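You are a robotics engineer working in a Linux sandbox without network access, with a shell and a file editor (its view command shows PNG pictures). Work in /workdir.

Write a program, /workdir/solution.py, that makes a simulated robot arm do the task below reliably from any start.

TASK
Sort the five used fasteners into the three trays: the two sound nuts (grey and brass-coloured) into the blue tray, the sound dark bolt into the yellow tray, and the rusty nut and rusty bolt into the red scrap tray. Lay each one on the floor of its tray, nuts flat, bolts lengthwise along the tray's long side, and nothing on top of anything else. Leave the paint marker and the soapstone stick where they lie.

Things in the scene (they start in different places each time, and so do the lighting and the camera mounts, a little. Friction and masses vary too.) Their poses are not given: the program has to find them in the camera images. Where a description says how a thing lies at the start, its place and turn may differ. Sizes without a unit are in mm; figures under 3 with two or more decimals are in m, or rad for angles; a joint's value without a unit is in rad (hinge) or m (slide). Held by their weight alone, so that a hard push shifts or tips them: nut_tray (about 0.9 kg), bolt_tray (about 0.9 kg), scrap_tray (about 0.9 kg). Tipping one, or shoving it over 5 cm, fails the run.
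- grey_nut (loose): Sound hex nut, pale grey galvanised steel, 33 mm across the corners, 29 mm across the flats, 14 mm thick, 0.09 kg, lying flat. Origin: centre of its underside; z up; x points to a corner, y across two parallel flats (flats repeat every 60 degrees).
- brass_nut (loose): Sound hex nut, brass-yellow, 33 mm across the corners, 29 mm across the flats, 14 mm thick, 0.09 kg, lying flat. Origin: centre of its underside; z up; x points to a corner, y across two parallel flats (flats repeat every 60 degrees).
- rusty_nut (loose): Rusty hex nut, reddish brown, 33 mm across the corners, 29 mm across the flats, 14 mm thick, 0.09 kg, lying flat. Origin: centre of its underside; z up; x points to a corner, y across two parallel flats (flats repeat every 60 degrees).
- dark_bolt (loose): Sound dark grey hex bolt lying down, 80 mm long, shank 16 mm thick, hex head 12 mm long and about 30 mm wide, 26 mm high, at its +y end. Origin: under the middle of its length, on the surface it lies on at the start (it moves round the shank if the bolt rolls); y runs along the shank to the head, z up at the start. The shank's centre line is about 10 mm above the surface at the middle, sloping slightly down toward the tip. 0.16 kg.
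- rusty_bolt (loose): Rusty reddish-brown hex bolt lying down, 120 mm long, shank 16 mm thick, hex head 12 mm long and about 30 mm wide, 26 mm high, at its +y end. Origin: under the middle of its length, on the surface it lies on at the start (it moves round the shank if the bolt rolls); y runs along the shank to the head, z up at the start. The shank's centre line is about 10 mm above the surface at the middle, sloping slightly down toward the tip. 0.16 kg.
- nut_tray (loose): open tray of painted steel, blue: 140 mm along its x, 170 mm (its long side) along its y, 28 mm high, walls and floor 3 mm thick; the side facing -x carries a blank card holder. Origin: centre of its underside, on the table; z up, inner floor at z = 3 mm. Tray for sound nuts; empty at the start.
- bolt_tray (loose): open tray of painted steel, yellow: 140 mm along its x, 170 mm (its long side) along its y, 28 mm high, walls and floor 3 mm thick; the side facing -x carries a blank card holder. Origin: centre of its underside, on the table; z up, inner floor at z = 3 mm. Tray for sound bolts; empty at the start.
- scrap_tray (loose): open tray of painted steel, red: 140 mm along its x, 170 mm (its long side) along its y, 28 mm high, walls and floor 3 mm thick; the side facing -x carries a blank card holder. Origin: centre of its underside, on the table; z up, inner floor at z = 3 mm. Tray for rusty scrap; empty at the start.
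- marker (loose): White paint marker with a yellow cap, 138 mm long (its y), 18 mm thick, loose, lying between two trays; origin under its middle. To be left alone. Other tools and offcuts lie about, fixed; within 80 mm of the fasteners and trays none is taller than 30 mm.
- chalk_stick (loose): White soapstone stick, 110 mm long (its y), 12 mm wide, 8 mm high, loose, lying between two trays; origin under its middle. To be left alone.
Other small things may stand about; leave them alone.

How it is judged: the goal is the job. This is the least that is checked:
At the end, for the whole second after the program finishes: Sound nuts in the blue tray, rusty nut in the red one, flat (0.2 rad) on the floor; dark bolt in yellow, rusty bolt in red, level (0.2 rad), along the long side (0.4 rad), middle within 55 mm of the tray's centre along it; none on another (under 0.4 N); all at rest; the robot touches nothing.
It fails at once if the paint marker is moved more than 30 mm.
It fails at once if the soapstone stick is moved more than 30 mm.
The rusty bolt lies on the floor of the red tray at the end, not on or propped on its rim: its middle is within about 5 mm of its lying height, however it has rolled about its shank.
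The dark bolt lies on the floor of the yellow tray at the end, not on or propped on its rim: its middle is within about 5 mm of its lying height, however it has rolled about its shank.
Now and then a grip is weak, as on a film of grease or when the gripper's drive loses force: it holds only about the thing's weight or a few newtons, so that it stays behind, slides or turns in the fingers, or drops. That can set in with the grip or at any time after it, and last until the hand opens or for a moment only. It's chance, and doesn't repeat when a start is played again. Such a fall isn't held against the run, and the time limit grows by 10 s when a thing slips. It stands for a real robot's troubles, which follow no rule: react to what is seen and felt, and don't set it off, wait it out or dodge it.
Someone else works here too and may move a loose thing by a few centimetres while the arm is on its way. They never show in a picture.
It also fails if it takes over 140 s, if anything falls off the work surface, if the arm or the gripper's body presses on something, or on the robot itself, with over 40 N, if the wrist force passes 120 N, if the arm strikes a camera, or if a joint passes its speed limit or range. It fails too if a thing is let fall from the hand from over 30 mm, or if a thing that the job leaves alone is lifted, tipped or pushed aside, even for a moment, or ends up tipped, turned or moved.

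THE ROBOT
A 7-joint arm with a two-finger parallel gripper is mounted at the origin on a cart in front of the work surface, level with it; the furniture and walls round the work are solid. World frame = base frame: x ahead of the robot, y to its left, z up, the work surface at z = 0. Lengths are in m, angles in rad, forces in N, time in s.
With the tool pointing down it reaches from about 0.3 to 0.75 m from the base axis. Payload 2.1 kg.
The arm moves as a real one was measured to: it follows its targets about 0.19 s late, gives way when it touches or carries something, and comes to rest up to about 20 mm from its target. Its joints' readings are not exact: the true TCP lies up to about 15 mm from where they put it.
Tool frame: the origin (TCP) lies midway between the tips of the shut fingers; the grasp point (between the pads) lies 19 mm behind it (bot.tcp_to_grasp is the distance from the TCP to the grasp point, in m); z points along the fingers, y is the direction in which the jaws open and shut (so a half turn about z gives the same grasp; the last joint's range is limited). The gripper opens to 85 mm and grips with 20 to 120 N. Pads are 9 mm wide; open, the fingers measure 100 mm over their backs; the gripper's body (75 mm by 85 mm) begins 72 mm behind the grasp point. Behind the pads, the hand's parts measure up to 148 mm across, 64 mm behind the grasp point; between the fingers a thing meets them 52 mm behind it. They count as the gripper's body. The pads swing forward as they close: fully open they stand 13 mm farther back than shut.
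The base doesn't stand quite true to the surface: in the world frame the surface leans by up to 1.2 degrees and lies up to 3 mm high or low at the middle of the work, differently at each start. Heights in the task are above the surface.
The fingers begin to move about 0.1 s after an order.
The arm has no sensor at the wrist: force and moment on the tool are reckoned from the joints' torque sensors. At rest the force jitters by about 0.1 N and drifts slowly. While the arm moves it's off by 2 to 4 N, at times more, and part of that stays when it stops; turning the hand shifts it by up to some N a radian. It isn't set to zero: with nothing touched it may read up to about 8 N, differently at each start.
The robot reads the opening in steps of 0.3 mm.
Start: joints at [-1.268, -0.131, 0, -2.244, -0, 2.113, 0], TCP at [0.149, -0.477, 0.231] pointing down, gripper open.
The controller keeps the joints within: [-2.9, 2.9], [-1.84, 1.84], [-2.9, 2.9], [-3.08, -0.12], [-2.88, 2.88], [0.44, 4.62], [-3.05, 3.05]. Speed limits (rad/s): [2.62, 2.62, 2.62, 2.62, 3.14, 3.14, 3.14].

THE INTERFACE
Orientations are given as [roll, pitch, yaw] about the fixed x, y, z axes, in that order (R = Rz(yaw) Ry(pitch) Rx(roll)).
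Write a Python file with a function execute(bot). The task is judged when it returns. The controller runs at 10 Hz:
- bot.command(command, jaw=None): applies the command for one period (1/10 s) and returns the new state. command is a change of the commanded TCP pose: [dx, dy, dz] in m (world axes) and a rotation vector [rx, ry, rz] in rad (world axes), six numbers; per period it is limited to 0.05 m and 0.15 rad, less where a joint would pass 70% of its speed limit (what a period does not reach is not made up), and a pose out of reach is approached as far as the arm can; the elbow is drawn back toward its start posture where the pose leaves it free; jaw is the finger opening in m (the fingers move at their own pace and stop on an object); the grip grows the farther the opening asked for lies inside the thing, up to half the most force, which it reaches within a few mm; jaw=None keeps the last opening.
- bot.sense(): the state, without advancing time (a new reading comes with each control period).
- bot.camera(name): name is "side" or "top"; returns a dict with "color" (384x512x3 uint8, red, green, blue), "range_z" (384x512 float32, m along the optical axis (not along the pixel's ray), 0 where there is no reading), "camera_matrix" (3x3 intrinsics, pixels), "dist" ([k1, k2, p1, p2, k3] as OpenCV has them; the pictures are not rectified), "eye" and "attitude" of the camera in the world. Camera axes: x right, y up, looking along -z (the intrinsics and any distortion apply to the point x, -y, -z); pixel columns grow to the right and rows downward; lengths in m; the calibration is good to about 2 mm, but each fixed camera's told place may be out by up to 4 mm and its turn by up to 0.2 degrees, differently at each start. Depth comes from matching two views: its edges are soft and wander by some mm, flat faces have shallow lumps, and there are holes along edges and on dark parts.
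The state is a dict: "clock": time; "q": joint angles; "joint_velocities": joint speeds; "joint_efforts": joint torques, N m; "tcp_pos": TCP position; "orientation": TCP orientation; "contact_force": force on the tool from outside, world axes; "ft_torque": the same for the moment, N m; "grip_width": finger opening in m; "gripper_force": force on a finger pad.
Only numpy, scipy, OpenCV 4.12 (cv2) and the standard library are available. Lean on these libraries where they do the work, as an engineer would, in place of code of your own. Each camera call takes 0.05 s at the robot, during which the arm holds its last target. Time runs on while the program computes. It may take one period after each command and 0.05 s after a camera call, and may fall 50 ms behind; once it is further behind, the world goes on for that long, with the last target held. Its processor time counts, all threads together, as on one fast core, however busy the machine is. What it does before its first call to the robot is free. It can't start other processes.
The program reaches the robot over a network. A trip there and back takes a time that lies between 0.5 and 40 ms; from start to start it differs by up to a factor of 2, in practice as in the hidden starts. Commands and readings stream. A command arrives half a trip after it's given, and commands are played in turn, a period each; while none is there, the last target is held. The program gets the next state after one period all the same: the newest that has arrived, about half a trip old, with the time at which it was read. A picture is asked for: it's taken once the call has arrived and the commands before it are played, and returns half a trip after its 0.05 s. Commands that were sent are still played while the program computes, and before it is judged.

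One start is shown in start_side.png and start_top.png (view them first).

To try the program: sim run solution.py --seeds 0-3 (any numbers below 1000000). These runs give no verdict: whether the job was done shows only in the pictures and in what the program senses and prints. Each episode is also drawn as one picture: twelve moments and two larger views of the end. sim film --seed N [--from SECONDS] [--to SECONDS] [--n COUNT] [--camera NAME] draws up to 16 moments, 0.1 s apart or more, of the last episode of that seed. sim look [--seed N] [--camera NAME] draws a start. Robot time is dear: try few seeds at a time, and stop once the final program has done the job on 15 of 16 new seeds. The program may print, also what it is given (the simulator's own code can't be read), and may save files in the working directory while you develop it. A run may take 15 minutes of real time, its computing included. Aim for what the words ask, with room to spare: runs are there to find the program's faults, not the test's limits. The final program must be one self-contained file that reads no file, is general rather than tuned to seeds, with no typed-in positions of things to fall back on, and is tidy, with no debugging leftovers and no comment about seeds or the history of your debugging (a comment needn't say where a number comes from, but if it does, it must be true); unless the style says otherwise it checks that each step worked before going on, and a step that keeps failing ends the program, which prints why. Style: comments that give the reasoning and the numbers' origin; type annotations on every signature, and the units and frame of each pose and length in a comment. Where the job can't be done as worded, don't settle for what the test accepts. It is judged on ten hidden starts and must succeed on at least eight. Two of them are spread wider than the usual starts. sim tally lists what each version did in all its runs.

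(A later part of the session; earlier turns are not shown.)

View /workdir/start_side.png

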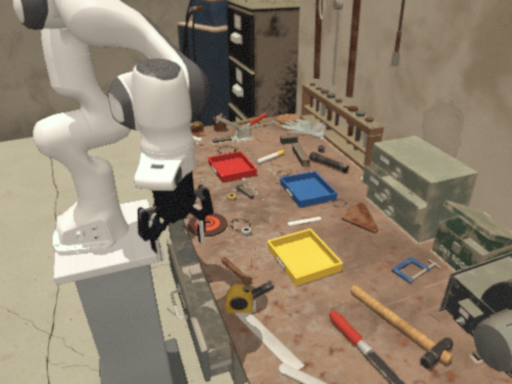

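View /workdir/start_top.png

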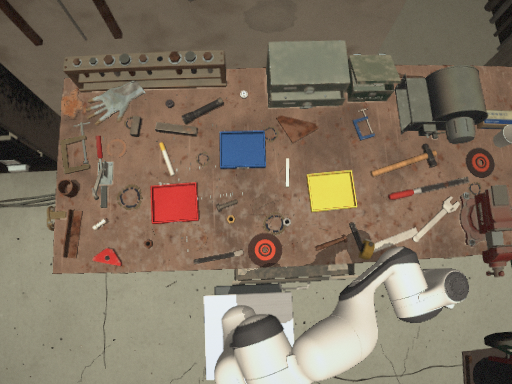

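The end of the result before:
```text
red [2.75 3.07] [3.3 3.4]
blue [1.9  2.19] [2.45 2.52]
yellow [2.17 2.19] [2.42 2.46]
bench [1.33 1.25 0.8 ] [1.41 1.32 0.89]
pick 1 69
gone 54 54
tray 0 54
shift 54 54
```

```bash
cd /workdir; sed -n 1,50p solution.py; sed -n 245,672p solution.py
```

```bash
cd /workdir; sed -n '770,1035p' solution.py
```

```text
"""Sort five used fasteners into three trays.

Plan
  1. Fit the bench surface in the top camera's depth and work in its frame from then on.
  2. Show the fingertips to the top camera and touch the surface, to learn where the hand really is.
  3. Repeat: park, survey the bench, move one fastener that is not yet as it should be.
     Each survey also checks the move before it, so a miss or a drop is simply done again.

Frames and units
  Lengths are in m, angles in rad, forces in N, times in s.
  base frame:  the robot's own, in which it reports and takes commands.
  bench frame: the base frame as the top camera sees it, leaned and raised so that the
               surface is z = 0. Every pose is in this frame unless its comment says otherwise.
  A heading or yaw is an angle about z, counted from x.
"""
from __future__ import annotations

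from dataclasses import dataclass
from typing import Any, Iterable, Optional

import cv2
import numpy as np
from scipy.optimize import least_squares
from scipy.spatial.transform import Rotation

Array = np.ndarray
cv2.setNumThreads(1)  # all threads' time is charged, so more of them gain nothing

# ---- Sizes from the task, m ----
TRAY_HALF = np.array([0.070, 0.085])  # outside, along the tray's own x and y
TRAY_HEIGHT = 0.028
TRAY_SHEET = 0.003  # walls and floor
NUT_FLATS, NUT_CORNERS, NUT_HEIGHT = 0.029, 0.033, 0.014
SHANK, SHANK_HEIGHT = 0.016, 0.010  # thickness; height of its centre line
HEAD_LENGTH, HEAD_WIDTH, HEAD_HEIGHT = 0.012, 0.030, 0.026
BOLT_LENGTH = {"rusty_bolt": 0.120, "dark_bolt": 0.080}
NUTS = ("grey_nut", "brass_nut", "rusty_nut")
DESTINATION = {"rusty_bolt": "red", "dark_bolt": "yellow", "rusty_nut": "red",
               "grey_nut": "blue", "brass_nut": "blue"}

# ---- The map: a plan of all the arm can reach, columns along x and rows along y ----
CELL = 0.002  # m; about half a pixel of the top camera
MAP_ORIGIN = np.array([0.20, -0.62])  # m, xy of the first cell
MAP_XY = MAP_ORIGIN + CELL * np.stack(np.meshgrid(np.arange(330), np.arange(620)), -1)
REACH = 0.78  # m from the base axis; low down the tool gets a little past the task's 0.75
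IN_REACH = np.linalg.norm(MAP_XY, axis=-1) < REACH + 0.04
DEPTH_BLUR = 0.005  # m; the top camera's depth smears edges by about this much


class Failure(Exception):


# ======================================== Perception ========================================

def paint_masks(color: Array) -> dict[str, Array]:
    """Where each tray's paint shows. Ratios of channels hold in shadow too.

    In the top camera red/green is about 3.3 on the red paint and under 2 on rust; green/blue
    is about 2.2 on the yellow paint and 1.2 on the bench.
    """
    red, green, blue = np.moveaxis(color + 1, -1, 0)
    return {"blue": blue > 1.25 * red, "red": red > 2.2 * green,
            "yellow": (green > 1.55 * blue) & (green > 0.72 * red)}


def fit_tray(mask: Array, eye: Array, map_height: float) -> Optional[Tray]:
    """The tray that fits the largest patch of a paint, or None if no whole tray shows.

    `mask` is a map layer drawn as if all lay at `map_height` (m), seen from `eye` (m).
    """
    contours = cv2.findContours(mask.astype(np.uint8), cv2.RETR_EXTERNAL, cv2.CHAIN_APPROX_NONE)[0]
    if not contours:
        return None
    contour = max(contours, key=cv2.contourArea)
    if cv2.contourArea(contour) * CELL ** 2 < 0.5 * 4 * TRAY_HALF.prod():
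        return None
    centre, size, degrees = cv2.minAreaRect(contour)
    yaw = wrap(np.radians(degrees) + (np.pi / 2 if size[0] > size[1] else 0), np.pi)
    edge = MAP_ORIGIN + CELL * contour[::2, 0]
    # The outline belongs to the foot on the sides that face the camera, elsewhere to the rim.
    foot, rim = (eye[:2] + (edge - eye[:2]) * (eye[2] - z) / (eye[2] - map_height)
                 for z in (0.0, TRAY_HEIGHT))

    def misfit(pose: Array) -> Array:
        tray = Tray(pose[:2], pose[2])
        return np.minimum(tray.distance(foot), tray.distance(rim))

    fit = least_squares(misfit, np.r_[MAP_ORIGIN + CELL * np.array(centre), yaw],
                        loss="cauchy", f_scale=CELL, x_scale=[1, 1, 10], max_nfev=20)
    return Tray(fit.x[:2], fit.x[2]) if np.mean(np.abs(fit.fun) < 0.004) > 0.5 else None


# How the metals look to the top camera, relative to the bench, which takes out the light's tint
# and strength: log(red/green), log(green/blue), brightness. Means over pictures of the parts.
METALS = {"grey_nut": (-0.17, -0.10, 1.40), "brass_nut": (0.02, 0.27, 1.25),
          "rusty_nut": (0.14, 0.08, 0.75), "dark_bolt": (-0.115, -0.04, 0.88),
          "rusty_bolt": (0.115, 0.075, 0.76)}


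def hue(color: Array) -> Array:
    """log(red/green), log(green/blue) of colours: the same in light and in shade."""
    return -np.diff(np.log(color + 1), axis=-1)


def bolt_relief(local: Array, length: float) -> Array:
    """Height (m) the depth shows for a bolt, at points (m) in its frame (x toward the head)."""
    def span(s: Array, low: float, high: float) -> Array:
        # The logistic curve with this slope is close to a step blurred by DEPTH_BLUR.
        soft = DEPTH_BLUR / 0.85
        return (np.tanh((s - low) / soft) - np.tanh((s - high) / soft)) / 2

    along, across = local[..., 0], local[..., 1]
    neck = length / 2 - HEAD_LENGTH
    shank = span(along, -length / 2, neck) * span(across, -SHANK / 2, SHANK / 2)
    head = span(along, neck, length / 2) * span(across, -HEAD_WIDTH / 2, HEAD_WIDTH / 2)
    return (SHANK_HEIGHT + SHANK / 2) * shank + 0.9 * HEAD_HEIGHT * head  # the head is no full box


def bolt_templates(length: float) -> list[tuple[float, Array, Array]]:
    """(heading in rad, relief in m, mask of what counts) on every second map cell."""
    n = int((length / 2 + 0.028) / (2 * CELL))
    xy = 2 * CELL * np.stack(np.meshgrid(np.arange(-n, n + 1), np.arange(-n, n + 1)), -1)
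    templates = []
    for heading in np.arange(0, 2 * np.pi, np.pi / 14):
        local = xy @ turn(heading)
        # The mask takes in bare bench beyond the ends, so that a longer tool fits badly.
        mask = box_distance(local, [length / 2 + 0.022, 0.020]) < 0
        templates.append((heading, (bolt_relief(local, length) * mask).astype(np.float32),
                          mask.astype(np.float32)))
    return templates


BOLT_TEMPLATES = {name: bolt_templates(length) for name, length in BOLT_LENGTH.items()}


class Survey:
    """What the top camera shows: map layers, trays and fasteners."""

    MAP_HEIGHT = 0.013  # m; layers are drawn as if all lay this high, about as fasteners do

    def __init__(self, view: View) -> None:
        self.view = view
        pixels = view.project(at_height(MAP_XY, self.MAP_HEIGHT)).astype(np.float32)
        self.color = cv2.remap(view.color, pixels, None, cv2.INTER_LINEAR)
        valid = view.depth > 0
        z = np.clip(view.cloud()[..., 2], -0.03, 0.3) * valid
        z = blur(z, 0.7) / np.maximum(blur(valid, 0.7), 1e-6)
        self.height = cv2.remap(z, pixels, None, cv2.INTER_LINEAR)  # m above the surface
        # Taking away whatever is wider than 50 mm leaves small things without the depth's lumps.
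        ground = cv2.morphologyEx(blur(np.maximum(self.height, -0.006), 2), cv2.MORPH_OPEN,
                                  np.ones((25, 25), np.uint8))
        self.relief = self.height - blur(ground, 4) - 0.001  # m; an opening rides 1 mm low
        bare = np.abs(self.height[::4, ::4]) < 0.003
        self.bench_color = np.median(self.color[::4, ::4][bare], 0)
        self.paint = np.zeros(self.height.shape, bool)
        self.wall_distance = np.ones(self.height.shape, np.float32)  # m, negative inside a tray
        self.trays: dict[str, Tray] = {}
        for name, mask in paint_masks(self.color).items():
            tray = fit_tray(mask, view.eye, self.MAP_HEIGHT)
            if tray is not None:
                self.trays[name] = tray
                near = window(tray.xy, 0.16)
                distance = tray.distance(MAP_XY[near])
                self.wall_distance[near] = np.minimum(self.wall_distance[near], distance)
                self.paint[near] |= mask[near] & (distance < 0.008)
        self.fasteners: dict[str, Fastener] = {}

    def paint_color(self, tray: Tray) -> Array:
        """The colour of a tray's floor."""
        return np.median(self.color[window(tray.xy, 0.05)][::3, ::3], (0, 1))

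    def color_error(self, color: Array, name: str, xy: Array) -> float:
        """How far a colour seen at xy (m) is from the named fastener's; under 0.1 for the part itself."""
        colors = color[None]
        for tray in self.trays.values():
            if tray.distance(xy) < 0:  # so small a part has up to a fifth of the paint blurred into it
                shares = np.linspace(0, 0.2, 5)[:, None]
                colors = np.maximum(color - shares * self.paint_color(tray), 1) / (1 - shares)
        *tint, brightness = METALS[name]
        tint_error = np.linalg.norm(hue(colors) - hue(self.bench_color) - tint, axis=1)
        excess = np.log(colors.mean(1) / self.bench_color.mean() / brightness)
        # Shade can make a part darker, but nothing makes it as bright as the white marker.
        return float(np.min(tint_error + np.maximum(-0.2 * excess, 0.4 * excess)))

    def find_fasteners(self, clutter: Optional[Array]) -> None:
        """Fill in `fasteners`. `clutter` is an earlier survey's `clutter_heights`, if there is one."""
        # The relief of what could be a fastener: less the walls, and the smear on both their sides.
        smear = 0.016 * np.exp(-0.5 * (self.wall_distance / 0.007) ** 2) * (self.wall_distance > 0)
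        relief = np.clip(self.relief - smear, 0, 0.04) * ~(self.paint & (self.wall_distance > -0.015))
        relief *= (self.height > -0.008) & (self.height < 0.07)  # not off the bench, and not the arm
        if clutter is not None:
            relief *= blur(self.height, 1.5) > clutter
        for name in BOLT_LENGTH:
            self.find_bolt(name, relief)
            self.erase_found(relief)
        self.find_flat_nuts(relief)
        if clutter is not None:
            self.erase_found(relief)
            self.find_standing_nuts(relief)

    def erase_found(self, layer: Array) -> None:
        """Clear a map layer over the fasteners found so far, and over their smear."""
        for fastener in self.fasteners.values():
            near = window(fastener.xy, 0.08)
            layer[near] *= fastener.distance(MAP_XY[near]) > 0.007

    def find_flat_nuts(self, relief: Array) -> None:
        """A flat nut is a raised ring round a black hole; the ring's colour names it."""
        # Rust differs most from the hole in its strongest channel. The darkest things in a clear
        # picture have a quarter of the bench's brightness; what they have beyond that is glare.
        bright = self.color.max(-1) / self.bench_color.max()
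        bright = np.maximum(bright - max(np.percentile(bright[IN_REACH], 0.02) - 0.25, 0), 0.1)
        hollow = blur(bright, 4) / blur(bright, 1.2)
        circle = unit(np.arange(16) * np.pi / 8)
        found = []
        for cell in peaks(hollow * (blur(relief, 2) > 0.005) * IN_REACH, 1.4, 9):
            xy = MAP_XY[cell]
            ring = xy + 0.011 * circle  # halfway between the hole and the flats
            contrast = np.sort(read_map(bright, ring))[2] / bright[cell]  # of its dimmer side
            if contrast > 1.6 and np.median(read_map(relief, xy + 0.028 * circle)) < 0.007:
                color = np.median(read_map(self.color, ring), 0)
                faint = max(np.log(2.8 / contrast), 0)  # even the rusty nut usually reaches 2.8
                found += [(self.color_error(color, name, xy) + 0.3 * faint, name, cell) for name in NUTS]
        taken = set()
        for error, name, cell in sorted(found):
            if error < 0.23 and name not in self.fasteners and cell not in taken:
                taken.add(cell)
                self.fasteners[name] = self.fit_nut(name, MAP_XY[cell])

    def fit_nut(self, name: str, xy: Array) -> Fastener:
        """Refine a nut's place (m) and find its corners by fitting its picture to the raw pixels."""
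        top = np.r_[xy, NUT_HEIGHT + self.floor_height(xy)]
        colors, points = self.view.patch(top, 8)
        near = np.linalg.norm(points - xy, axis=1) < 0.020
        colors, offsets = colors[near], points[near] - xy
        parallax = (self.view.eye[:2] - xy) * NUT_HEIGHT / self.view.eye[2]  # m, top to foot
        # The surround may be lit on one side and shaded on the other.
        angle = np.arctan2(offsets[:, 1], offsets[:, 0])
        surround = np.c_[np.ones(len(angle)), unit(angle), unit(2 * angle)]

        def inside(distance: Array) -> Array:
            return (1 - np.tanh(distance / 0.002)) / 2  # edges are about half a pixel soft

        def misfit(pose: Array) -> Array:
            local = offsets - pose[:2]
            normals = unit(pose[2] + np.radians([30, 90, 150])).T
            face = inside(np.abs(local @ normals).max(1) - NUT_FLATS / 2)
            whole = np.maximum(inside(np.abs((local - parallax) @ normals).max(1) - NUT_FLATS / 2), face)
            hole = inside(np.linalg.norm(local, axis=1) - 0.0075)  # its radius in the pictures
            design = np.c_[hole, face - hole, whole - face, surround * (1 - whole)[:, None]]
            return (design @ np.linalg.lstsq(design, colors, rcond=None)[0] - colors).ravel()

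        start = min((np.array([0, 0, corner]) for corner in np.radians(np.arange(0, 60, 6))),
                    key=lambda pose: np.linalg.norm(misfit(pose)))
        pose = least_squares(misfit, start, x_scale=[0.001, 0.001, 0.1], max_nfev=8).x
        return Fastener(name, xy + pose[:2], pose[2])

    def find_standing_nuts(self, relief: Array) -> None:
        """A dropped nut may stand on a flat and hide its hole: look for a new lump of its colour."""
        missing = [name for name in NUTS if name not in self.fasteners]
        if not missing:
            return
        found = []
        for cell in peaks(blur(relief, 2) * IN_REACH, 0.009, 15):
            near = window(MAP_XY[cell], 0.026)
            raised = (relief[near] > 0.4 * relief[near].max()) & ~self.paint[near]
            tint = hue(self.color[near]) - hue(self.bench_color)
            for name in missing:
                # Colour gives a sharper outline than depth: take what is more metal than bench.
                lump = raised & (np.linalg.norm(tint - METALS[name][:2], axis=-1)
                                 < np.linalg.norm(tint, axis=-1))
                # From above it is 33 by 14 mm: 115 cells, spread by 9.5 mm along its length.
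                if lump.sum() < 50:
                    continue
                xy = MAP_XY[near][lump]
                spread, axes = np.linalg.eigh(np.cov(xy.T))
                if 1.25 * np.sqrt(spread[0]) < np.sqrt(spread[1]) < 0.012:
                    error = self.color_error(np.median(self.color[near][lump], 0), name, MAP_XY[cell])
                    nut = Fastener(name, xy.mean(0), bearing(axes[:, 1]), standing=True)
                    found.append((error, name, cell, nut))
        taken = set()
        for error, name, cell, nut in sorted(found, key=lambda entry: entry[0]):
            if error < 0.25 and name not in self.fasteners and cell not in taken:
                taken.add(cell)
                self.fasteners[name] = nut

    def find_bolt(self, name: str, relief: Array) -> None:
        """A bolt is a ridge of its length with a head at one end, in its metal's colour."""
        length = BOLT_LENGTH[name]
        coarse = relief[::2, ::2].astype(np.float32)
        templates = BOLT_TEMPLATES[name]
        # A mask is the same after a half turn, so the energy under it serves two headings.
        energy = [cv2.filter2D(coarse ** 2, -1, mask) for _, _, mask in templates[:len(templates) // 2]]
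        # 1 - (squared misfit / the template's own energy): 1 is perfect, 0 is bare bench.
        scores = np.array([(2 * cv2.filter2D(coarse, -1, shape) - flat) / (shape ** 2).sum()
                           for (_, shape, _), flat in zip(templates, energy * 2)])

        def color_error(bolt: Fastener) -> float:
            spine = bolt.xy + np.outer(np.linspace(-0.4, 0.4, 15) * length, unit(bolt.heading))
            return self.color_error(np.median(read_map(self.color, spine), 0), name, bolt.xy)

        guesses = [Fastener(name, MAP_XY[2 * row, 2 * col], templates[scores[:, row, col].argmax()][0])
                   for row, col in peaks(scores.max(0) * IN_REACH[::2, ::2], 0.4, 9)[:20]]
        least = 0.45  # the parts themselves come to under 0.2, more if propped on a rim
        for guess in [guess for guess in guesses if color_error(guess) < 0.25][:4]:
            bolt, score = self.fit_bolt(guess, relief)
            error = 1 - score + color_error(bolt)
            if error < least:
                least, self.fasteners[name] = error, bolt

    def fit_bolt(self, guess: Fastener, relief: Array) -> tuple[Fastener, float]:
        """Refine a bolt's pose on the relief; also returns the score of the fit (1 is perfect)."""
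        length = BOLT_LENGTH[guess.name]
        near = window(guess.xy, length / 2 + 0.03)
        xy, seen = MAP_XY[near][::2, ::2], relief[near][::2, ::2]
        used = box_distance((xy - guess.xy) @ turn(guess.heading), [length / 2 + 0.022, 0.022]) < 0
        xy, seen = xy[used], seen[used]

        def misfit(pose: Array) -> Array:
            return bolt_relief((xy - pose[:2]) @ turn(pose[2]), length) - seen

        fit = min((least_squares(misfit, np.r_[guess.xy, guess.heading + flip],
                                 x_scale=[1, 1, 25], max_nfev=8) for flip in (0, np.pi)),
                  key=lambda result: result.cost)
        score = 1 - (fit.fun ** 2).sum() / ((fit.fun + seen) ** 2).sum()
        return Fastener(guess.name, fit.x[:2], wrap(fit.x[2])), score

    def floor_height(self, xy: Array) -> float:
        """Height (m) of what a thing at xy (m) lies on: the bench or a tray's floor."""
        return TRAY_SHEET * float(read_map(self.wall_distance, xy) < 0)

    def lift(self, fastener: Fastener) -> float:
        """How much higher (m) the higher end of a fastener shows than if it lay on the floor."""
        floor = self.floor_height(fastener.xy)
        if not fastener.is_bolt:
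            top = read_map(self.height, fastener.xy + 0.006 * unit(np.arange(8) * np.pi / 4))
            return float(top.mean() - floor - NUT_HEIGHT)
        length = BOLT_LENGTH[fastener.name]
        along = np.linspace(-0.45, 0.45, 18) * length
        seen = read_map(self.height, fastener.xy + np.outer(along, unit(fastener.heading)))
        excess = seen - floor - bolt_relief(np.outer(along, [1, 0]), length)
        return float(max(excess[:6].mean(), excess[-6:].mean()))

    def white_things(self) -> Array:
        """Map mask of the marker, the soapstone and their like; scribbles are too thin for it."""
        white = (self.color.min(-1) > 1.55 * self.bench_color.min()) & (self.wall_distance > 0)
        white &= self.color.mean(-1) > 1.5 * self.bench_color.mean()
        return cv2.morphologyEx(white.astype(np.uint8), cv2.MORPH_OPEN, disc(0.007)) > 0

    def raised_things(self) -> Array:
        """Map mask of what stands up from the bench, but for trays and the fasteners found."""
        raised = (blur(self.relief, 1) > 0.007) | (blur(self.height, 2) > 0.009)
        raised &= self.wall_distance > 0.008
        self.erase_found(raised)
        return cv2.morphologyEx(raised.astype(np.uint8), cv2.MORPH_OPEN, disc(0.007)) > 0

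    def clutter_heights(self) -> Array:
        """Map layer: the height (m) that a thing must exceed to be more than the clutter seen now."""
        clutter = distance_to(self.raised_things()) < 0.004
        # The depth's edges wander by a cell or two, and its heights by up to 5 mm.
        return np.where(clutter, cv2.dilate(blur(self.height, 1.5), disc(0.008)) + 0.005, -1.0)


def compare(before: View, now: View, xy: Array, radius: float) -> tuple[Array, Array]:
    """Pixel masks for comparing two side views: what both show clearly, and what is near xy (m)."""
    old, new = before.cloud(), now.cloud()
    # Leave out the arm and what it holds, with their soft edges. Holes count as high too.
    high = (np.maximum(old[..., 2], new[..., 2]) > 0.042).astype(np.uint8)
    clear = cv2.dilate(high, np.ones((7, 7), np.uint8)) == 0
    return clear, clear & (np.linalg.norm(old[..., :2] - xy, axis=-1) < radius)


def things_moved(before: View, now: View, xy: Array, radius: float) -> bool:
    """Whether something on the bench within `radius` of xy (m) moved between two side views."""
    clear, near = compare(before, now, xy, radius)
    deeper = (now.depth - before.depth) * clear
    deeper -= clear * blur(deeper, 6) / np.maximum(blur(clear, 6), 1e-3)  # less the depth's lumps
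    deeper = blur(deeper, 1.3) / np.maximum(before.depth, 0.5) ** 2  # noise grows as range squared
    # Shade shifts the hue of the trays' paint a lot, so what is painted in both views is left out.
    old_paint, new_paint = (np.any(list(paint_masks(view.color).values()), 0) for view in (before, now))
    plain = clear & (cv2.dilate((old_paint & new_paint).astype(np.uint8), np.ones((3, 3), np.uint8)) == 0)
    tint = np.linalg.norm(blur((hue(now.color) - hue(before.color)) * plain[..., None], 1), axis=-1)
    # The arm's shadow changes only the hue, and noise only the depth. In recorded views their
    # product stayed under 1e-4, and passed 8e-4 where a fastener had gone.
    return int((np.abs(deeper * tint)[near] > 3e-4).sum()) >= 4


def tray_moved(before: View, now: View, tray: Tray, paint: str, taken: Fastener) -> bool:
    """Whether the outline of a tray's paint shifted between two side views, but for what was taken."""
    near = compare(before, now, tray.xy, 0.16)[1]
    near[near] = taken.distance(before.cloud()[near][:, :2]) > 0.04  # m: its smear and what it hid
    changed = (paint_masks(before.color)[paint] ^ paint_masks(now.color)[paint]) & near
    changed &= np.linalg.norm(hue(now.color) - hue(before.color), axis=-1) > 0.3  # more than shade does
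    # Shadows shift the outline by one pixel at most; a move of centimetres shifts it by two or more.
    return int(cv2.erode(changed.astype(np.uint8), np.ones((2, 2), np.uint8)).sum()) > 5


# ======================================== Calibration ========================================

# The arm's links as modified Denavit-Hartenberg rows (a in m, d in m, alpha in rad): the published
# Franka table. With TOOL_LENGTH (m, last joint to TCP) it gives the TCP that the robot reports.
LINKS = ((0, 0.333, 0), (0, 0, -np.pi / 2), (0, 0.316, np.pi / 2), (0.0825, 0, np.pi / 2),
         (-0.0825, 0.384, -np.pi / 2), (0, 0, np.pi / 2), (0.088, 0, np.pi / 2))
TOOL_LENGTH = 0.29843


JOINT_SPEEDS = np.array([2.62] * 4 + [3.14] * 3)  # rad/s, the limits


def link_poses(joints: Array) -> Array:
    """Poses (8x4x4, m, base frame) of the seven joints and the TCP, for joint angles in rad."""
    poses = [np.eye(4)]
    for (a, d, alpha), angle in zip(LINKS + ((0, TOOL_LENGTH, 0),), [*joints, 0.0]):
        ca, sa, c, s = np.cos(alpha), np.sin(alpha), np.cos(angle), np.sin(angle)
        poses.append(poses[-1] @ [[c, -s, 0, a], [s * ca, c * ca, -sa, -sa * d],
                                  [s * sa, c * sa, ca, ca * d], [0, 0, 0, 1]])
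    return np.array(poses[1:])


def jacobian(joints: Array) -> Array:
    """6x7 map from joint steps (rad) to the TCP's step (m, rad; base frame)."""
    poses = link_poses(joints)
    axes = poses[:7, :3, 2]
    return np.c_[np.cross(axes, poses[7, :3, 3] - poses[:7, :3, 3]), axes].T


class HandEye:
    """Where the hand really is in the bench frame, given the joints' readings.

    Unknown are 7 joint offsets (rad) and the top camera's error in turn (3, rad) and place
    (3, m). They are fitted to sightings of the pads and to touches of the surface.
    """

    # Standard deviations. 7 mrad a joint comes to about 8 mm at the TCP, half the task's bound.
    # The camera's are about 0.6 of the task's bounds, and more in z for the depth's own error.
    PRIOR = np.r_[[0.007] * 7, [0.002] * 3, 0.0025, 0.0025, 0.005]

    def __init__(self, bench: Frame, view: View, pad_depth: float) -> None:
        self.bench, self.view = bench, view
        self.pad_depth = pad_depth  # m from the TCP back to the middle of the pads
        self.errors = np.zeros(13)
        self.sightings: list[tuple[Array, Array]] = []  # joints (rad), pixel of the pads
        self.touches: list[Array] = []  # joints (rad) with the shut fingertips on the surface

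    def pose(self, joints: Array, errors: Optional[Array] = None) -> tuple[Array, Rotation]:
        """The TCP's position (m) and orientation in the bench frame."""
        errors = self.errors if errors is None else errors
        tool = link_poses(joints + errors[:7])[-1]
        skew = Rotation.from_rotvec(errors[7:10])
        position = self.view.eye + skew.apply(self.bench.apply(tool[:3, 3]) - self.view.eye)
        return position + errors[10:], skew * self.bench.rotation * Rotation.from_matrix(tool[:3, :3])

    def pad_pixel(self, joints: Array, errors: Optional[Array] = None) -> Array:
        """Where the top camera should see the middle of the shut pads."""
        position, orientation = self.pose(joints, errors)
        return self.view.project(position - orientation.apply([0, 0, self.pad_depth]))

    def refit(self) -> float:
        """Fit the errors to all that was seen and felt; returns the worst sighting's misfit (pixels)."""
        def seen(errors: Array) -> Array:
            return np.ravel([self.pad_pixel(joints, errors) - pixel for joints, pixel in self.sightings])

        def misfit(scaled: Array) -> Array:
            errors = scaled * self.PRIOR
            felt = np.array([self.pose(joints, errors)[0][2] for joints in self.touches])
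            # A sighting is good to about a third of a pixel, a touch to about 1 mm.
            return np.r_[scaled, seen(errors) / 0.33, felt / 0.001]

        self.errors = self.PRIOR * least_squares(misfit, np.zeros(13), max_nfev=5).x
        return float(np.abs(seen(self.errors)).max())


def find_pads(view: View, expected: Array, paint: Array) -> Optional[Array]:
    """Pixel of the middle of the shut pads, pale grey against a tray's paint (an RGB colour)."""
    corner = np.round(expected).astype(int) - 12  # 12 pixels hold the pads and 15 mm of error
    patch = view.color[corner[1]:corner[1] + 25, corner[0]:corner[0] + 25]
    # Split each pixel into paint, lit or shaded, and grey. The black links have a grey near 30.
    grey = patch @ np.linalg.pinv(np.c_[paint, np.ones(3)])[1]
```

```text
                    for weight, (p, r) in zip((0.3, 0.7), self.sent))
        self.shortfall += learn * (short - self.shortfall)
        if self.holding and self.width < 0.004:  # a held shank, the thinnest thing, reads 12 mm
            self.holding = False
            raise Slipped

    def wait(self, periods: int, learn: Any = 0.0) -> None:
        """Hold the goal."""
        for _ in range(periods):
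            self.step(self.goal, learn)

    def joint_demand(self, goal: Pose) -> float:
        """The fastest joint's speed for a step to `goal`; 1 is 55% of its limit (70% is clipped)."""
        change = np.r_[goal.position - self.goal.position,
                       (goal.orientation() * self.goal.orientation().inv()).as_rotvec()]
        joints = self.state["q"] + 0.25 * self.state["joint_velocities"]  # the target's, past the lag
        steps = np.linalg.pinv(jacobian(joints)) @ change
        return float(np.max(np.abs(steps) / (0.55 * JOINT_SPEEDS * PERIOD)))

    def move(self, goal: Pose, speed: float = 0.5, bulge: Array = np.zeros(2)) -> None:
        """Go to `goal` through free space, at up to `speed` (m/s), easing in and out."""
        start = self.goal
        a, b = start.position[:2], goal.position[:2]
        way = swing(a, b, np.linspace(0, 1, 12), bulge)
        length = np.hypot(np.linalg.norm(np.diff(way, axis=0), axis=1).sum(),
                          goal.position[2] - start.position[2])
        twist = goal.yaw - start.yaw
        lean = np.subtract(goal.lean, start.lean)
        # The controller drops what it clips, so the peak rates stay under its 0.5 m/s and 1.5 rad/s.
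        seconds = np.pi / 2 * max(length / (0.92 * speed), np.linalg.norm([*lean, twist]) / 1.35)
        stride = 1 / (int(seconds / PERIOD) + 2)

        def on_the_way(progress: float) -> Pose:
            share = (1 - np.cos(np.pi * min(progress, 1))) / 2
            # A long swing climbs early and comes down late, to stay high over the taller tools.
            climb = goal.position[2] - start.position[2]
            z = start.position[2] + share * climb + share * (1 - share) * abs(climb) * (length > 0.15)
            return Pose(at_height(swing(a, b, share, bulge), z), start.yaw + share * twist,
                        tuple(start.lean + share * lean))

        force = self.state["contact_force"]
        progress = 0.0
        while progress < 1 - 1e-6:
            progress += stride / np.clip(self.joint_demand(on_the_way(progress + stride)), 1, 4)
            self.step(on_the_way(progress))
            # Turning the hand shifts the reading by up to about 12 N; 25 N is a collision.
            if np.linalg.norm(self.state["contact_force"] - force) > 25:
                self.step(Pose(self.position + [0, 0, 0.01], self.goal.yaw, self.goal.lean))
                raise Failure(f"the hand ran into something at {self.position.round(3)}")

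    def settle(self, tolerance: float, periods: int = 12) -> None:
        """Wait until the TCP is within `tolerance` (m) of the goal in xy and the hand stands true."""
        self.wait(2)  # the lag; until it has passed, the shortfall is no measure of friction
        for _ in range(periods):
            self.step(self.goal, 0.5)
            position, orientation = self.hand_eye.pose(self.state["q"])
            skew = (orientation * self.goal.orientation().inv()).magnitude()
            if np.linalg.norm((position - self.goal.position)[:2]) < tolerance and skew < 0.03:
                return

    def lower(self, height: float, slow_from: float) -> bool:
        """Go straight down to `height` (m), creeping below `slow_from` (m).

        Stops early and returns True if the hand is held up.
        """
        learn = np.array([0.4, 0.4, 0.2, 0.3, 0.3, 0.3])
        forces = [self.state["contact_force"][2]] * 6
        waited = 0
        while waited < 3 or (waited < 10 and self.position[2] > height + 0.001):
            z = self.goal.position[2]
            waited += z <= height
            # 0.1 m/s, easing to 0.03 m/s, at which the lag makes a touch of about 15 N.
            self.step(self.goal.at(max(z - np.clip(0.4 * (z - slow_from), 0.003, 0.010), height)), learn)
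            forces.append(self.state["contact_force"][2])
            # The force on the tool strays by up to 4 N on the way. Empty pads read 0 until they touch.
            push = forces[-1] - np.median(forces[:-2][-10:])
            if (push > 6) if self.holding else (push > 10 or self.state["gripper_force"] > 1):
                self.goal = self.goal.at(self.position[2])
                return True
        return False

    def press_level(self, height: float) -> None:
        """Press a held bolt that stands on one end until the TCP is down at `height` (m).

        With the grip eased, the pads are a hinge. A steep bolt does not slide, but pushes the
        hand away from its foot; giving way to that push tips it until it does.
        """
        home, along = self.goal.position[:2], unit(self.goal.yaw)
        self.goal = self.goal.at(self.position[2] + 0.006)
        self.wait(4)
        unloaded = self.state["contact_force"]
        self.jaw = SHANK - 0.001  # about 15 N
        z, shift = self.goal.position[2], 0.0
        heights = [np.inf] * 15
        for _ in range(60):
            left = self.position[2] - height
            heights.append(left)
            stalled = heights[-15] - left < 0.001 and left < 0.032
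            if (left < 0.003 or stalled) and abs(shift) < 0.003:
                break
            force = self.state["contact_force"] - unloaded
            z -= np.clip(0.0004 * (12 - force[2]), -0.002, 0.003)  # toward 12 N, at up to 0.03 m/s
            if left > 0.032:
                shift += np.clip(0.0015 * force[:2] @ along, -0.004, 0.004) * (force[2] > 5)
            else:
                shift -= np.clip(shift, -0.004, 0.004)  # shallow enough to slide back into place
            shift = np.clip(shift, -0.04, 0.04)
            self.step(Pose(at_height(home + shift * along, z), self.goal.yaw))
        self.goal = self.goal.at(self.position[2])
        self.jaw = 0.0

    def set_jaw(self, opening: float) -> None:
        """Order an opening (m) and wait until the fingers have stopped."""
        self.jaw = opening
        self.wait(2)  # they start 0.1 s late
        for _ in range(12):
            before = self.width
            self.wait(1)
            if abs(self.width - before) < 0.0005:
                return


# ======================================== Planning ========================================

FINGER_HALF = np.array([0.0055, 0.006])  # m, along the tool's x and y: a pad with the link behind it
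CENTRE_OF_MASS = 0.008  # m from a bolt's middle toward its head, from the volumes of head and shank


@dataclass
class Grasp:
    """Where the fingers go down."""
    xy: Array  # m, the TCP
    yaw: float  # rad, heading of the tool's x; the jaws move across it
    opening: float  # m
    clearance: float = 0.0  # m, from the fingers to the nearest other thing

    def fingers(self) -> Array:
        """Points (m) on the outlines of both fingers."""
        outer = self.opening / 2 + 2 * FINGER_HALF[1]
        local = [(x * FINGER_HALF[0], y * across) for x in (-1, 1) for y in (-1, 1)
                 for across in (outer, outer - FINGER_HALF[1], self.opening / 2)]
        return self.xy + np.array(local) @ turn(self.yaw).T


class Planner:
    """Chooses grasps, places and ways on one survey."""

    def __init__(self, survey: Survey) -> None:
        self.survey = survey
        self.to_white = distance_to(survey.white_things())  # m, to what must be left alone
        # Those get 4 mm more room than the fixed tools, since a mere brush moves them.
        self.to_things = np.minimum(distance_to(survey.raised_things()), self.to_white - 0.004)
        height = blur(survey.height, 2)
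        self.to_hazard = distance_to((height < -0.015) | (height > 0.05))  # m, to an edge or a tall tool

    def clearance(self, xy: Array, ignore: str) -> float:
        """Least distance (m) from points (m) to anything but the named fastener."""
        distances = [read_map(self.to_things, xy)]
        distances += [np.abs(tray.distance(xy) + TRAY_SHEET / 2) - TRAY_SHEET / 2
                      for tray in self.survey.trays.values()]
        distances += [other.distance(xy) for other in self.survey.fasteners.values() if other.name != ignore]
        return float(np.min(distances))

    def complaint(self, name: str) -> Optional[str]:
        """Why the named fastener is not yet as the job wants it, or None if it is."""
        fastener, tray = self.survey.fasteners.get(name), self.survey.trays[DESTINATION[name]]
        if fastener is None:
            return "is not to be seen"
        if tray.distance(fastener.xy) > 0:
            return "is not in its tray"
        if fastener.standing:
            return "stands on edge"
        outline = fastener.outline()
        if tray.distance(outline).max() > 0 or self.survey.lift(fastener) > 0.010:
            return "is propped up"
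        if any(other.distance(outline).min() < 0 for other in self.survey.fasteners.values() if other is not fastener):
            return "lies on or under another"
        # The task allows 0.4 rad and 55 mm; the rest is room for errors of sight.
        if fastener.is_bolt and (abs(wrap(fastener.heading - tray.yaw - np.pi / 2, np.pi)) > 0.27
                                 or abs(tray.local(fastener.xy)[1]) > 0.045):
            return "does not lie along its tray"
        return None

    def grasp(self, fastener: Fastener) -> Grasp:
        """The grasp with room for the fingers that is nearest to the ideal one."""
        options = []  # (grasp, how much clearance in m it is worth to do better than this)
        if fastener.is_bolt:
            # Held at its centre of mass, a bolt is least likely to turn in the fingers.
            half = BOLT_LENGTH[fastener.name] / 2
            for along in np.arange(-half + 0.012, half - HEAD_LENGTH - 0.009, 0.004):
                for spare in (0.028, 0.020, 0.014):
                    options.append((Grasp(fastener.xy + along * unit(fastener.heading), fastener.heading, SHANK + spare),
                                    0.3 * abs(along - CENTRE_OF_MASS) + 0.4 * (0.028 - spare)))
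        else:
            # Across two flats; the pads turn a nut true from 10 degrees off.
            for corner in np.radians([0, 60, 120]):
                for skew in np.radians([0, -10, 10]):
                    for spare in (0.024, 0.018, 0.012):
                        options.append((Grasp(fastener.xy, fastener.heading + corner + skew, NUT_FLATS + spare),
                                        0.02 * abs(skew) + 0.4 * (0.024 - spare)))

        def merit(option: tuple[Grasp, float]) -> float:
            # 10 mm covers the errors of sight and hand; more only settles a tie.
            grasp, penalty = option
            return min(grasp.clearance, 0.010) + 0.02 * min(grasp.clearance, 0.04) - penalty

        for grasp, _ in options:
            grasp.clearance = self.clearance(grasp.fingers(), fastener.name)
            grasp.yaw = wrist_yaw(grasp.yaw, grasp.xy, bearing(grasp.xy))
        return max(options, key=merit)[0]

    def place(self, fastener: Fastener, grasp: Grasp, tray: Tray) -> Grasp:
        """Where to let go of a fastener held by `grasp`, so that it lies clear of all else."""
        along = float((grasp.xy - fastener.xy) @ unit(fastener.heading))  # m, the hold's offset
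        opening = (SHANK if fastener.is_bolt else NUT_FLATS) + 0.014
        # Things that share a tray keep to their own sides of it (m, tray frame).
        side = -np.sign(tray.xy @ unit(tray.yaw))  # the long side nearer to the robot
        wanted = {"rusty_bolt": (0.026 * side, 0), "rusty_nut": (-0.028 * side, 0), "dark_bolt": (0, 0),
                  "grey_nut": (0, 0.036), "brass_nut": (0, -0.036)}[fastener.name]
        if fastener.is_bolt:
            yaws = [wrist_yaw(tray.yaw + np.pi / 2, tray.xy, grasp.yaw)]
            lengthwise = [0.0]
        else:
            yaws = [wrist_yaw(tray.yaw + quarter, tray.xy, grasp.yaw) for quarter in (0, np.pi / 2)]
            lengthwise = [-0.05, -0.036, 0.0, 0.036, 0.05]
        options = []
        for local in np.array([(x, y) for x in np.arange(-0.039, 0.04, 0.013) for y in lengthwise]):
            for yaw in yaws:
                laid = Fastener(fastener.name, tray.xy + turn(tray.yaw) @ local, fastener.heading + yaw - grasp.yaw)
                place = Grasp(laid.xy + along * unit(laid.heading), yaw, opening)
                place.clearance = self.clearance(np.vstack([laid.outline(), place.fingers()]), fastener.name)
                stretch = max(np.linalg.norm(place.xy) - (REACH - 0.03), 0)
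                options.append((min(place.clearance, 0.017) - 0.05 * np.linalg.norm(local - wanted)
                                - 0.4 * stretch - 0.001 * abs(yaw - grasp.yaw), place))
        return max(options, key=lambda option: option[0])[1]

    def push(self, nut: Fastener) -> tuple[Array, Array]:
        """Where (m) the shut fingertips start and end a push that topples a standing nut."""
        def room(direction: Array) -> float:
            # The fingers come down 25 mm behind it, and it lands up to 50 mm ahead.
            line = np.outer(np.linspace(-0.033, 0.050, 14), direction)
            return self.clearance(nut.xy + line, nut.name)

        direction = max(unit(nut.heading + np.radians([90, 65, 115, -90, -65, -115])),
                        key=lambda option: min(room(option), 0.015) - 0.02 * abs(option @ unit(nut.heading)))
        # Its top has to go 13 mm to pass the balance; the rest allows for some sliding.
        return nut.xy - 0.025 * direction, nut.xy + 0.014 * direction

    def open_spot(self) -> Array:
        """A bare place (m) to touch the surface at, as near the middle of the work as can be."""
        middle = 0.75 * np.mean([tray.xy for tray in self.survey.trays.values()], 0)
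        # 70 mm of room is safe even if a neighbour is moved by a few centimetres meanwhile.
        room = np.minimum.reduce([self.to_things, self.to_hazard, self.survey.wall_distance]).clip(max=0.07)
        merit = room - 0.1 * np.linalg.norm(MAP_XY - middle, axis=-1)
        return MAP_XY[np.unravel_index(merit.argmax(), merit.shape)]

    def carry_bulge(self, start: Array, end: Array) -> Array:
        """The bend (m) of the way from `start` to `end` (m) on which a drop does the least harm."""
        others = [tray for tray in self.survey.trays.values() if tray.distance(end) > 0]

        def cost(bulge: Array) -> float:
            way = swing(start, end, np.linspace(0, 1, 30), bulge)
            steps, way = np.linalg.norm(np.diff(way, axis=0), axis=1), way[1:]
            # A bolt reaches 70 mm from the fingers, and may roll a little on landing.
            harm = sum(np.clip(1 - read_map(layer, way) / 0.09, 0, 1) ** 2
                       for layer in (self.to_white, self.to_hazard))
```

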